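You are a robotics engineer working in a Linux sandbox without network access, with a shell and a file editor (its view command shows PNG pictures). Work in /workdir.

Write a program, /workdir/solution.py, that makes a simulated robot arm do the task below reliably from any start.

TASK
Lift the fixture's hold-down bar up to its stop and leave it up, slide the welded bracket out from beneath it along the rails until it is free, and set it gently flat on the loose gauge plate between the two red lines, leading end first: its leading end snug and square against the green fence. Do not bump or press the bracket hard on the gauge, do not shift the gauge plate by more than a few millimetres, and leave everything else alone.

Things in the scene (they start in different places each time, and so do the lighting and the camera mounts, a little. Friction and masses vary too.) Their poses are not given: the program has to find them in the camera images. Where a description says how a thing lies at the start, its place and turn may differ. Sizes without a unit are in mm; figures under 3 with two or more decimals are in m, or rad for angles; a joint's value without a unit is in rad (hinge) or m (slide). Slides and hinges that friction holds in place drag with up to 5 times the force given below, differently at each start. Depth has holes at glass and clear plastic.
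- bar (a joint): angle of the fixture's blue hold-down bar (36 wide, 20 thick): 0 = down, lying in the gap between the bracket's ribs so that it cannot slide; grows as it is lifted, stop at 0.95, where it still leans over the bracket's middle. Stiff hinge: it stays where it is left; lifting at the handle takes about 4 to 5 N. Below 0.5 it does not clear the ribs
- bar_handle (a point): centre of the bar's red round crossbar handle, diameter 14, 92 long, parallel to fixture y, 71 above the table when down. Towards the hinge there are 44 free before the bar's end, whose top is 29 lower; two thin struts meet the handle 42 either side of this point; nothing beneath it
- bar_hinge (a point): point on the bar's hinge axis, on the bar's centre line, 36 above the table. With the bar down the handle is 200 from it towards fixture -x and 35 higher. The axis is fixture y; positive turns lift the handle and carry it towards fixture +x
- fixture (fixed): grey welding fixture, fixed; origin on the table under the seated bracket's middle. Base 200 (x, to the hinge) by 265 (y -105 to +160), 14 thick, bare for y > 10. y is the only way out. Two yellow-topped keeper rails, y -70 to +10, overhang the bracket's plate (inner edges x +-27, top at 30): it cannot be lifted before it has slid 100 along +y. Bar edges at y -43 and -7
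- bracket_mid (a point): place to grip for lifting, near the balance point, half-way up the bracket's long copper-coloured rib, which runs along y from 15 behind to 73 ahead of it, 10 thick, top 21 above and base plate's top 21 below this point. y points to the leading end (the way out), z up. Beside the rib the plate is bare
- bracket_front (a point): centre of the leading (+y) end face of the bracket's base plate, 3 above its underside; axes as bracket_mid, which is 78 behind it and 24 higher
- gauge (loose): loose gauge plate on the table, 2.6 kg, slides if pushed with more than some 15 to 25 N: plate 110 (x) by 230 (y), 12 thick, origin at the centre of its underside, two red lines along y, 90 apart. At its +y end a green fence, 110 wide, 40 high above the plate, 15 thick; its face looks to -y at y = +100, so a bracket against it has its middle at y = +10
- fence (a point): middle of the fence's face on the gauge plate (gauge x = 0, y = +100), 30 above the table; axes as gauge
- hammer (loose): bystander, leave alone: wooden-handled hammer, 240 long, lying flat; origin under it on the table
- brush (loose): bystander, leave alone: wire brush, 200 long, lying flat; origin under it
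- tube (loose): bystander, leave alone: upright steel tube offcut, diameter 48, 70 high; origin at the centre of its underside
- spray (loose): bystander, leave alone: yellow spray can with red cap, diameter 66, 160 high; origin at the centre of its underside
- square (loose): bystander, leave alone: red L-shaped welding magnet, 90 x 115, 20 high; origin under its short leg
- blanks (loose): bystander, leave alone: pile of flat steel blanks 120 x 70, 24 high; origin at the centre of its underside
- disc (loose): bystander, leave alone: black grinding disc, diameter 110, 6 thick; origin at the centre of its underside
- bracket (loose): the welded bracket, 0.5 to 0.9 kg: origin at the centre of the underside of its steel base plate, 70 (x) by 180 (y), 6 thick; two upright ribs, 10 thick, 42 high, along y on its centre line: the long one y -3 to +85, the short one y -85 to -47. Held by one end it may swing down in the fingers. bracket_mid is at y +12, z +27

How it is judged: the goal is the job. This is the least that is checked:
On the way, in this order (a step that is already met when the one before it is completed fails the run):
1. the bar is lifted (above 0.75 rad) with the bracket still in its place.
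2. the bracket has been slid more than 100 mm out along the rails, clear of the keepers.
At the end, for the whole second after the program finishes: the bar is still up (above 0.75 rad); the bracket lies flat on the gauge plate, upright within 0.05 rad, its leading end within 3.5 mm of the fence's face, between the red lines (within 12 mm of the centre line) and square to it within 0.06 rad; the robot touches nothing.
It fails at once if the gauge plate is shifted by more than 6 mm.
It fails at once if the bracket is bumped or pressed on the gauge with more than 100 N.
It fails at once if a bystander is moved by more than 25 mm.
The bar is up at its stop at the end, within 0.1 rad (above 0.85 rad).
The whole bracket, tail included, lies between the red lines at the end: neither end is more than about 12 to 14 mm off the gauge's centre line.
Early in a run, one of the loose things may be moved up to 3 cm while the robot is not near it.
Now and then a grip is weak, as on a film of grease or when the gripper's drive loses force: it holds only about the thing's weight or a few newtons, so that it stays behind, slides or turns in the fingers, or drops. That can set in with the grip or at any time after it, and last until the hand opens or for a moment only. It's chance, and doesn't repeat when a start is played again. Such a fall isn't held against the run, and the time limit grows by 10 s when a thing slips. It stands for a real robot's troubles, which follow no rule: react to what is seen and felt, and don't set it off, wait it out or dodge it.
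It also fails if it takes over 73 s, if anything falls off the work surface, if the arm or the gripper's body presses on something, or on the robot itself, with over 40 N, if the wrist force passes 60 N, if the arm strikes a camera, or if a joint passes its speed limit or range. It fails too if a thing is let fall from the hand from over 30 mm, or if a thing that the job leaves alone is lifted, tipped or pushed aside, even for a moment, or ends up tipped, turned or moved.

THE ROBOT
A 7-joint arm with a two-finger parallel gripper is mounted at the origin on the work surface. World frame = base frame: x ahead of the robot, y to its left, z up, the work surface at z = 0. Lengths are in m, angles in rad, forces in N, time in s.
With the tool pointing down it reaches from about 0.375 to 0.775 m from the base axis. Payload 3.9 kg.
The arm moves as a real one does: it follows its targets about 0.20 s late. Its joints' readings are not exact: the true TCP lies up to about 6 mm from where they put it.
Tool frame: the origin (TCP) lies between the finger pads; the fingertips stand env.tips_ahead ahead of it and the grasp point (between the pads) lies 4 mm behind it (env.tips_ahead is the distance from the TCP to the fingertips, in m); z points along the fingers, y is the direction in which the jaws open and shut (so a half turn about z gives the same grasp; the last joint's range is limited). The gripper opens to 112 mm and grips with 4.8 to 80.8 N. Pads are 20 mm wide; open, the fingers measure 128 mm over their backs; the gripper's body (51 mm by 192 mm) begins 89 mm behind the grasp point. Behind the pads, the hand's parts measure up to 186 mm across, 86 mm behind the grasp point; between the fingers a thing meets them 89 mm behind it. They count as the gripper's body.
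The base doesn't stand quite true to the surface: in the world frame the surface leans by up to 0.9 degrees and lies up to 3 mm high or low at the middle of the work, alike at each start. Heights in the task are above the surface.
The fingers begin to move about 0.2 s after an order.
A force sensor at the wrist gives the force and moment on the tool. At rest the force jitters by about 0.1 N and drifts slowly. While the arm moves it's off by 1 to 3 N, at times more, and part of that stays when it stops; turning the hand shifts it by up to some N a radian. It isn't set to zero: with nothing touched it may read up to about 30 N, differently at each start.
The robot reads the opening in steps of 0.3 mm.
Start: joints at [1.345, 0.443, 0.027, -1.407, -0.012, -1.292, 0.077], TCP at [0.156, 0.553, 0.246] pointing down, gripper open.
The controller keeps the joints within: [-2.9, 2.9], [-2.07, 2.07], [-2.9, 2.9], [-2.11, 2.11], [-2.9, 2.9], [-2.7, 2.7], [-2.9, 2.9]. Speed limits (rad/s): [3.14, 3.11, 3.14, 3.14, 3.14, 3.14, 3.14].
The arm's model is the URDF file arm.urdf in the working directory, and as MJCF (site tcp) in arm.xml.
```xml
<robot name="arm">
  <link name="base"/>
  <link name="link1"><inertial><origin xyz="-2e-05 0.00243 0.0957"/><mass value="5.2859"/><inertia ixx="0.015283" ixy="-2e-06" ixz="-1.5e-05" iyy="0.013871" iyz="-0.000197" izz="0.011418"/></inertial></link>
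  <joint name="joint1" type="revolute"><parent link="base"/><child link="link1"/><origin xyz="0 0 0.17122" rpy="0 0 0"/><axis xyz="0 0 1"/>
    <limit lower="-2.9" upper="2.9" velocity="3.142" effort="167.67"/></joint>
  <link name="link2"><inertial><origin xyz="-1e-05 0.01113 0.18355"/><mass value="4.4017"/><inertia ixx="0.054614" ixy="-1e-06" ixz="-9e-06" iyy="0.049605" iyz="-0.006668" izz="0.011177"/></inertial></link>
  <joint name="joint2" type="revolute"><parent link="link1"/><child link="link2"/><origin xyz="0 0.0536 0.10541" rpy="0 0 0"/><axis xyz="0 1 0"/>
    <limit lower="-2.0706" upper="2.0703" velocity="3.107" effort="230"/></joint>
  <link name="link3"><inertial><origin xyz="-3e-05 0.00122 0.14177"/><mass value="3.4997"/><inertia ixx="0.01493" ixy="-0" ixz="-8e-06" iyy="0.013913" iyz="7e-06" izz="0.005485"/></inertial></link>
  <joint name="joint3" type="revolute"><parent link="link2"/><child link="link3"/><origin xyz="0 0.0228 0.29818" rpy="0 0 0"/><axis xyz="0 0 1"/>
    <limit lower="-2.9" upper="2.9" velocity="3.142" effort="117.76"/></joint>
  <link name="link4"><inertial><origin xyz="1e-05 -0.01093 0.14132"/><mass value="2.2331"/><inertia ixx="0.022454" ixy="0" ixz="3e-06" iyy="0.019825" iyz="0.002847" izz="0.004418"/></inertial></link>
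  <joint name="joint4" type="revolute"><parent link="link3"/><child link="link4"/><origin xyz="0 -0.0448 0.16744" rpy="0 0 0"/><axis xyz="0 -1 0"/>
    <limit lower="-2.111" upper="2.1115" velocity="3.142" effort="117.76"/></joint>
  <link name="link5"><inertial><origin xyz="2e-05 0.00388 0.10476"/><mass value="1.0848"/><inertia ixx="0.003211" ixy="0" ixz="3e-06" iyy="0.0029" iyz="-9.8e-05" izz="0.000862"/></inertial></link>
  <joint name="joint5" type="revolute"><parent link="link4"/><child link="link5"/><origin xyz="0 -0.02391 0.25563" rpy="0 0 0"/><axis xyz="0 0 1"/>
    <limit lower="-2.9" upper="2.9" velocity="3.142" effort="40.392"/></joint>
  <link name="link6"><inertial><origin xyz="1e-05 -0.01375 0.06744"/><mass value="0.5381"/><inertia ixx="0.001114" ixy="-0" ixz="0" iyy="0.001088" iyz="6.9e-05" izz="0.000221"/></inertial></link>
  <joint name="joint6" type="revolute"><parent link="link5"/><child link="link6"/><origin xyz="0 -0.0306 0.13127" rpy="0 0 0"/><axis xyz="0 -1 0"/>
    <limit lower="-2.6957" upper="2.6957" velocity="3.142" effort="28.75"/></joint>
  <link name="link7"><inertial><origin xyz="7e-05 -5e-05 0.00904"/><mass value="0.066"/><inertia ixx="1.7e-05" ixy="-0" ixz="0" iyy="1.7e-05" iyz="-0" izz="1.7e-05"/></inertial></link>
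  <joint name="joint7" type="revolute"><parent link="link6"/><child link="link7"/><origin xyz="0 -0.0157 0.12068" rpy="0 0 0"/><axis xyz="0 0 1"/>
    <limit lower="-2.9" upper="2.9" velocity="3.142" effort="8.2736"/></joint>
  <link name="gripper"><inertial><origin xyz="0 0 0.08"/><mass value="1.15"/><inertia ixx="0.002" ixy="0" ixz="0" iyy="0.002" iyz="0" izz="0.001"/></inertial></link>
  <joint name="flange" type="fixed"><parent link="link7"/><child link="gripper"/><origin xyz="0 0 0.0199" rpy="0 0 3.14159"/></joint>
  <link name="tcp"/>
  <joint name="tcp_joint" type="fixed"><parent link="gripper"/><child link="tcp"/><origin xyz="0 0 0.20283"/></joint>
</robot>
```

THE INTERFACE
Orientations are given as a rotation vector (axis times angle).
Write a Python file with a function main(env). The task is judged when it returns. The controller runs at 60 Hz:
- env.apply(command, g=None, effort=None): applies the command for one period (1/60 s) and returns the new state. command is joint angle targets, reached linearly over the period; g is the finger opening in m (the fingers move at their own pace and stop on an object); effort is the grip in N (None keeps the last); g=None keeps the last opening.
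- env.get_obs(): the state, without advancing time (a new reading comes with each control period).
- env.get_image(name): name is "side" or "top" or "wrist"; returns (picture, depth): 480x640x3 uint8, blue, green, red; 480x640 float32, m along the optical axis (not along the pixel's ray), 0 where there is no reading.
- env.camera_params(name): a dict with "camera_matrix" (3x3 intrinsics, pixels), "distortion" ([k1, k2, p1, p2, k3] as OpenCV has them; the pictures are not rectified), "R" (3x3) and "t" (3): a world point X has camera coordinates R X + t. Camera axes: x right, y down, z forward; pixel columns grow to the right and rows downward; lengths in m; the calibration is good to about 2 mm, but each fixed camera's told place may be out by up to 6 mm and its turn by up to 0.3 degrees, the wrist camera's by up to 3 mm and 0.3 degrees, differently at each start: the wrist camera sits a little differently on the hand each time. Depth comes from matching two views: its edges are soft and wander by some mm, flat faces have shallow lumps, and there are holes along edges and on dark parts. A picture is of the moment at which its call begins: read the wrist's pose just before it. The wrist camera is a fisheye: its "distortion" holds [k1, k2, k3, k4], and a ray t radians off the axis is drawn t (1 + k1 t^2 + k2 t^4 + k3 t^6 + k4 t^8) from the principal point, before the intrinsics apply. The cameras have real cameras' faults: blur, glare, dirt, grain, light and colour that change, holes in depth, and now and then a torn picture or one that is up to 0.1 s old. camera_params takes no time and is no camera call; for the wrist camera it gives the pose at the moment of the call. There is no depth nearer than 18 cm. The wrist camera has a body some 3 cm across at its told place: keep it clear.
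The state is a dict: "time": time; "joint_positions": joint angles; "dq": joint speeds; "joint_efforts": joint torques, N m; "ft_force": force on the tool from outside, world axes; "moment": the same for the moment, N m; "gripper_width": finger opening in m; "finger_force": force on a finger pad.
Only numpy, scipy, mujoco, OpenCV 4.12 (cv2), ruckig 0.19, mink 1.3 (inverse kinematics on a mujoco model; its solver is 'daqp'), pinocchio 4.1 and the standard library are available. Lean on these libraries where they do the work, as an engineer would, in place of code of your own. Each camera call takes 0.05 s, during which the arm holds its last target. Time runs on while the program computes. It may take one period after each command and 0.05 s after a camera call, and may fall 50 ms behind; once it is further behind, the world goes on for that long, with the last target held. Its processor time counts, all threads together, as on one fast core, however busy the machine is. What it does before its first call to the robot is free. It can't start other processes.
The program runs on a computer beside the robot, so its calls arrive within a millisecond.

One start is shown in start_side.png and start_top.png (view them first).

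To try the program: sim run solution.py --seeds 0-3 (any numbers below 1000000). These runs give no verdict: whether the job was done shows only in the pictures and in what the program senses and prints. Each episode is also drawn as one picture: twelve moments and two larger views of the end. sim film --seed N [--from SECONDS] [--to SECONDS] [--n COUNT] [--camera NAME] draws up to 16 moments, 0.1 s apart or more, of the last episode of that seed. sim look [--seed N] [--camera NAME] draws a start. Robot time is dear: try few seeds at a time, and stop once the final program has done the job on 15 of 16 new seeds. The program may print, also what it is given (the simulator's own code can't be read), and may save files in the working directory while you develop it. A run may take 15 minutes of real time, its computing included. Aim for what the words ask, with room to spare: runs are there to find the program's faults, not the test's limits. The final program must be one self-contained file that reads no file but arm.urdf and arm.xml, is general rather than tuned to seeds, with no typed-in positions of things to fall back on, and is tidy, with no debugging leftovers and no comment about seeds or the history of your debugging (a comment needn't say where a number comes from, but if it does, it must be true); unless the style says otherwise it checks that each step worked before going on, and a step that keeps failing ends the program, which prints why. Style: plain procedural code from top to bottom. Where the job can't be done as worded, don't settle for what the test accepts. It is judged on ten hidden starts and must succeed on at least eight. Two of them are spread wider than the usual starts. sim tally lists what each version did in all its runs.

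```bash
cd /workdir; ls -la; cat arm.xml; sim --help; nproc
```

View /workdir/start_side.png

View /workdir/start_top.png

```text
total 640
drwxr-xr-x  3 agent agent   4096 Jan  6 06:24 .
drwxr-xr-x 23 root  root    4096 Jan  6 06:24 ..
-rw-r--r--  1 agent agent   3468 Jan  1  1970 arm.urdf
-rw-r--r--  1 agent agent   2406 Jan  1  1970 arm.xml
drwxr-xr-x  2 agent agent   4096 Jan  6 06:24 pics
-rw-r--r--  1 agent agent 341996 Jan  1  1970 start_side.png
-rw-r--r--  1 agent agent 287110 Jan  1  1970 start_top.png
<mujoco model="arm">
  <compiler angle="radian" eulerseq="XYZ"/>
  <worldbody>
    <body name="link1" pos="0 0 0.17122" euler="0 0 0">
      <joint name="joint1" axis="0 0 1" range="-2.9 2.9" armature="4.43"/>
      <inertial pos="-2e-05 0.00243 0.0957" mass="5.2859" fullinertia="0.015283 0.013871 0.011418 -2e-06 -1.5e-05 -0.000197"/>
      <body name="link2" pos="0 0.0536 0.10541" euler="0 0 0">
        <joint name="joint2" axis="0 1 0" range="-2.0706 2.0703" armature="7.36"/>
        <inertial pos="-1e-05 0.01113 0.18355" mass="4.4017" fullinertia="0.054614 0.049605 0.011177 -1e-06 -9e-06 -0.006668"/>
        <body name="link3" pos="0 0.0228 0.29818" euler="0 0 0">
          <joint name="joint3" axis="0 0 1" range="-2.9 2.9" armature="2.54"/>
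          <inertial pos="-3e-05 0.00122 0.14177" mass="3.4997" fullinertia="0.01493 0.013913 0.005485 -0 -8e-06 7e-06"/>
          <body name="link4" pos="0 -0.0448 0.16744" euler="0 0 0">
            <joint name="joint4" axis="0 -1 0" range="-2.111 2.1115" armature="1.55"/>
            <inertial pos="1e-05 -0.01093 0.14132" mass="2.2331" fullinertia="0.022454 0.019825 0.004418 0 3e-06 0.002847"/>
            <body name="link5" pos="0 -0.02391 0.25563" euler="0 0 0">
              <joint name="joint5" axis="0 0 1" range="-2.9 2.9" armature="0.265"/>
              <inertial pos="2e-05 0.00388 0.10476" mass="1.0848" fullinertia="0.003211 0.0029 0.000862 0 3e-06 -9.8e-05"/>
              <body name="link6" pos="0 -0.0306 0.13127" euler="0 0 0">
                <joint name="joint6" axis="0 -1 0" range="-2.6957 2.6957" armature="0.163"/>
                <inertial pos="1e-05 -0.01375 0.06744" mass="0.5381" fullinertia="0.001114 0.001088 0.000221 -0 0 6.9e-05"/>
                <body name="link7" pos="0 -0.0157 0.12068" euler="0 0 0">
                  <joint name="joint7" axis="0 0 1" range="-2.9 2.9" armature="0.0205"/>
                  <inertial pos="7e-05 -5e-05 0.00904" mass="0.066" fullinertia="1.7e-05 1.7e-05 1.7e-05 -0 0 -0"/>
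                  <body name="gripper" pos="0 0 0.0199" euler="0 0 3.14159">
                    <inertial pos="0 0 0.080" mass="1.15" diaginertia="0.002 0.002 0.001"/>
                    <site name="tcp" pos="0 0 0.20283"/>
                  </body>
                </body>
              </body>
            </body>
          </body>
        </body>
      </body>
    </body>
  </worldbody>
</mujoco>usage: sim [-h] {run,look,film,tally} ...

positional arguments:
  {run,look,film,tally}

options:
  -h, --help            show this help message and exit
4
```

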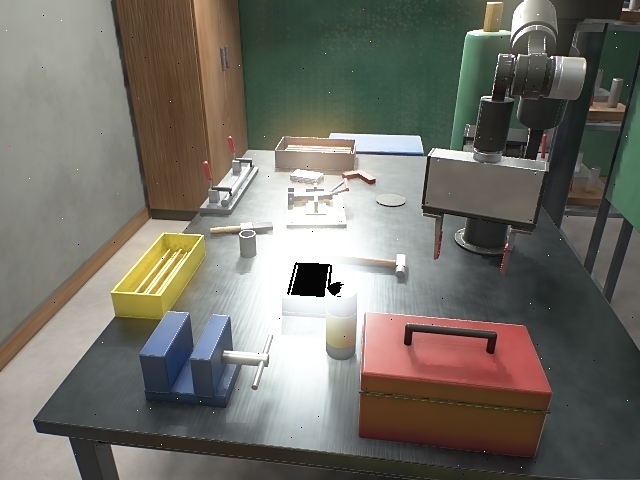

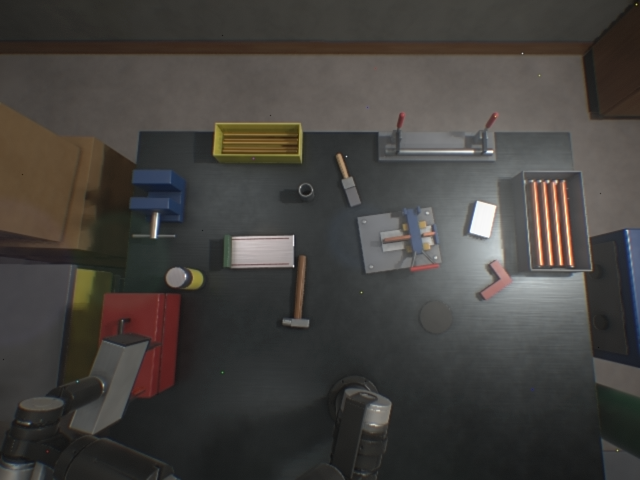

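```bash
cd /workdir; for c in run look film tally; do sim $c -h; done; ls pics; for s in 1 2 3 4 5 6; do sim look --seed $s --camera top; done; python3 -V; python3 -c "import matplotlib; print(matplotlib.__version__)"
```

```text
usage: sim run [-h] [--seeds SEEDS] [--film] program

positional arguments:
  program

options:
  -h, --help     show this help message and exit
  --seeds SEEDS
  --film
usage: sim look [-h] [--seed SEED] [--camera CAMERA]

options:
  -h, --help       show this help message and exit
  --seed SEED
  --camera CAMERA
usage: sim film [-h] [--seed SEED] [--from START] [--to STOP] [--n N]
                [--camera CAMERA]

options:
  -h, --help       show this help message and exit
  --seed SEED
  --from START
  --to STOP
  --n N
  --camera CAMERA
usage: sim tally [-h] [program]

positional arguments:
  program

options:
  -h, --help  show this help message and exit
picture: /workdir/pics/look_1.png
picture: /workdir/pics/look_2.png
picture: /workdir/pics/look_3.png
picture: /workdir/pics/look_4.png
picture: /workdir/pics/look_5.png
picture: /workdir/pics/look_6.png
Python 3.13.15
Traceback (most recent call last):
  File "<string>", line 1, in <module>
    import matplotlib; print(matplotlib.__version__)
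    ^^^^^^^^^^^^^^^^^
ModuleNotFoundError: No module named 'matplotlib'
```

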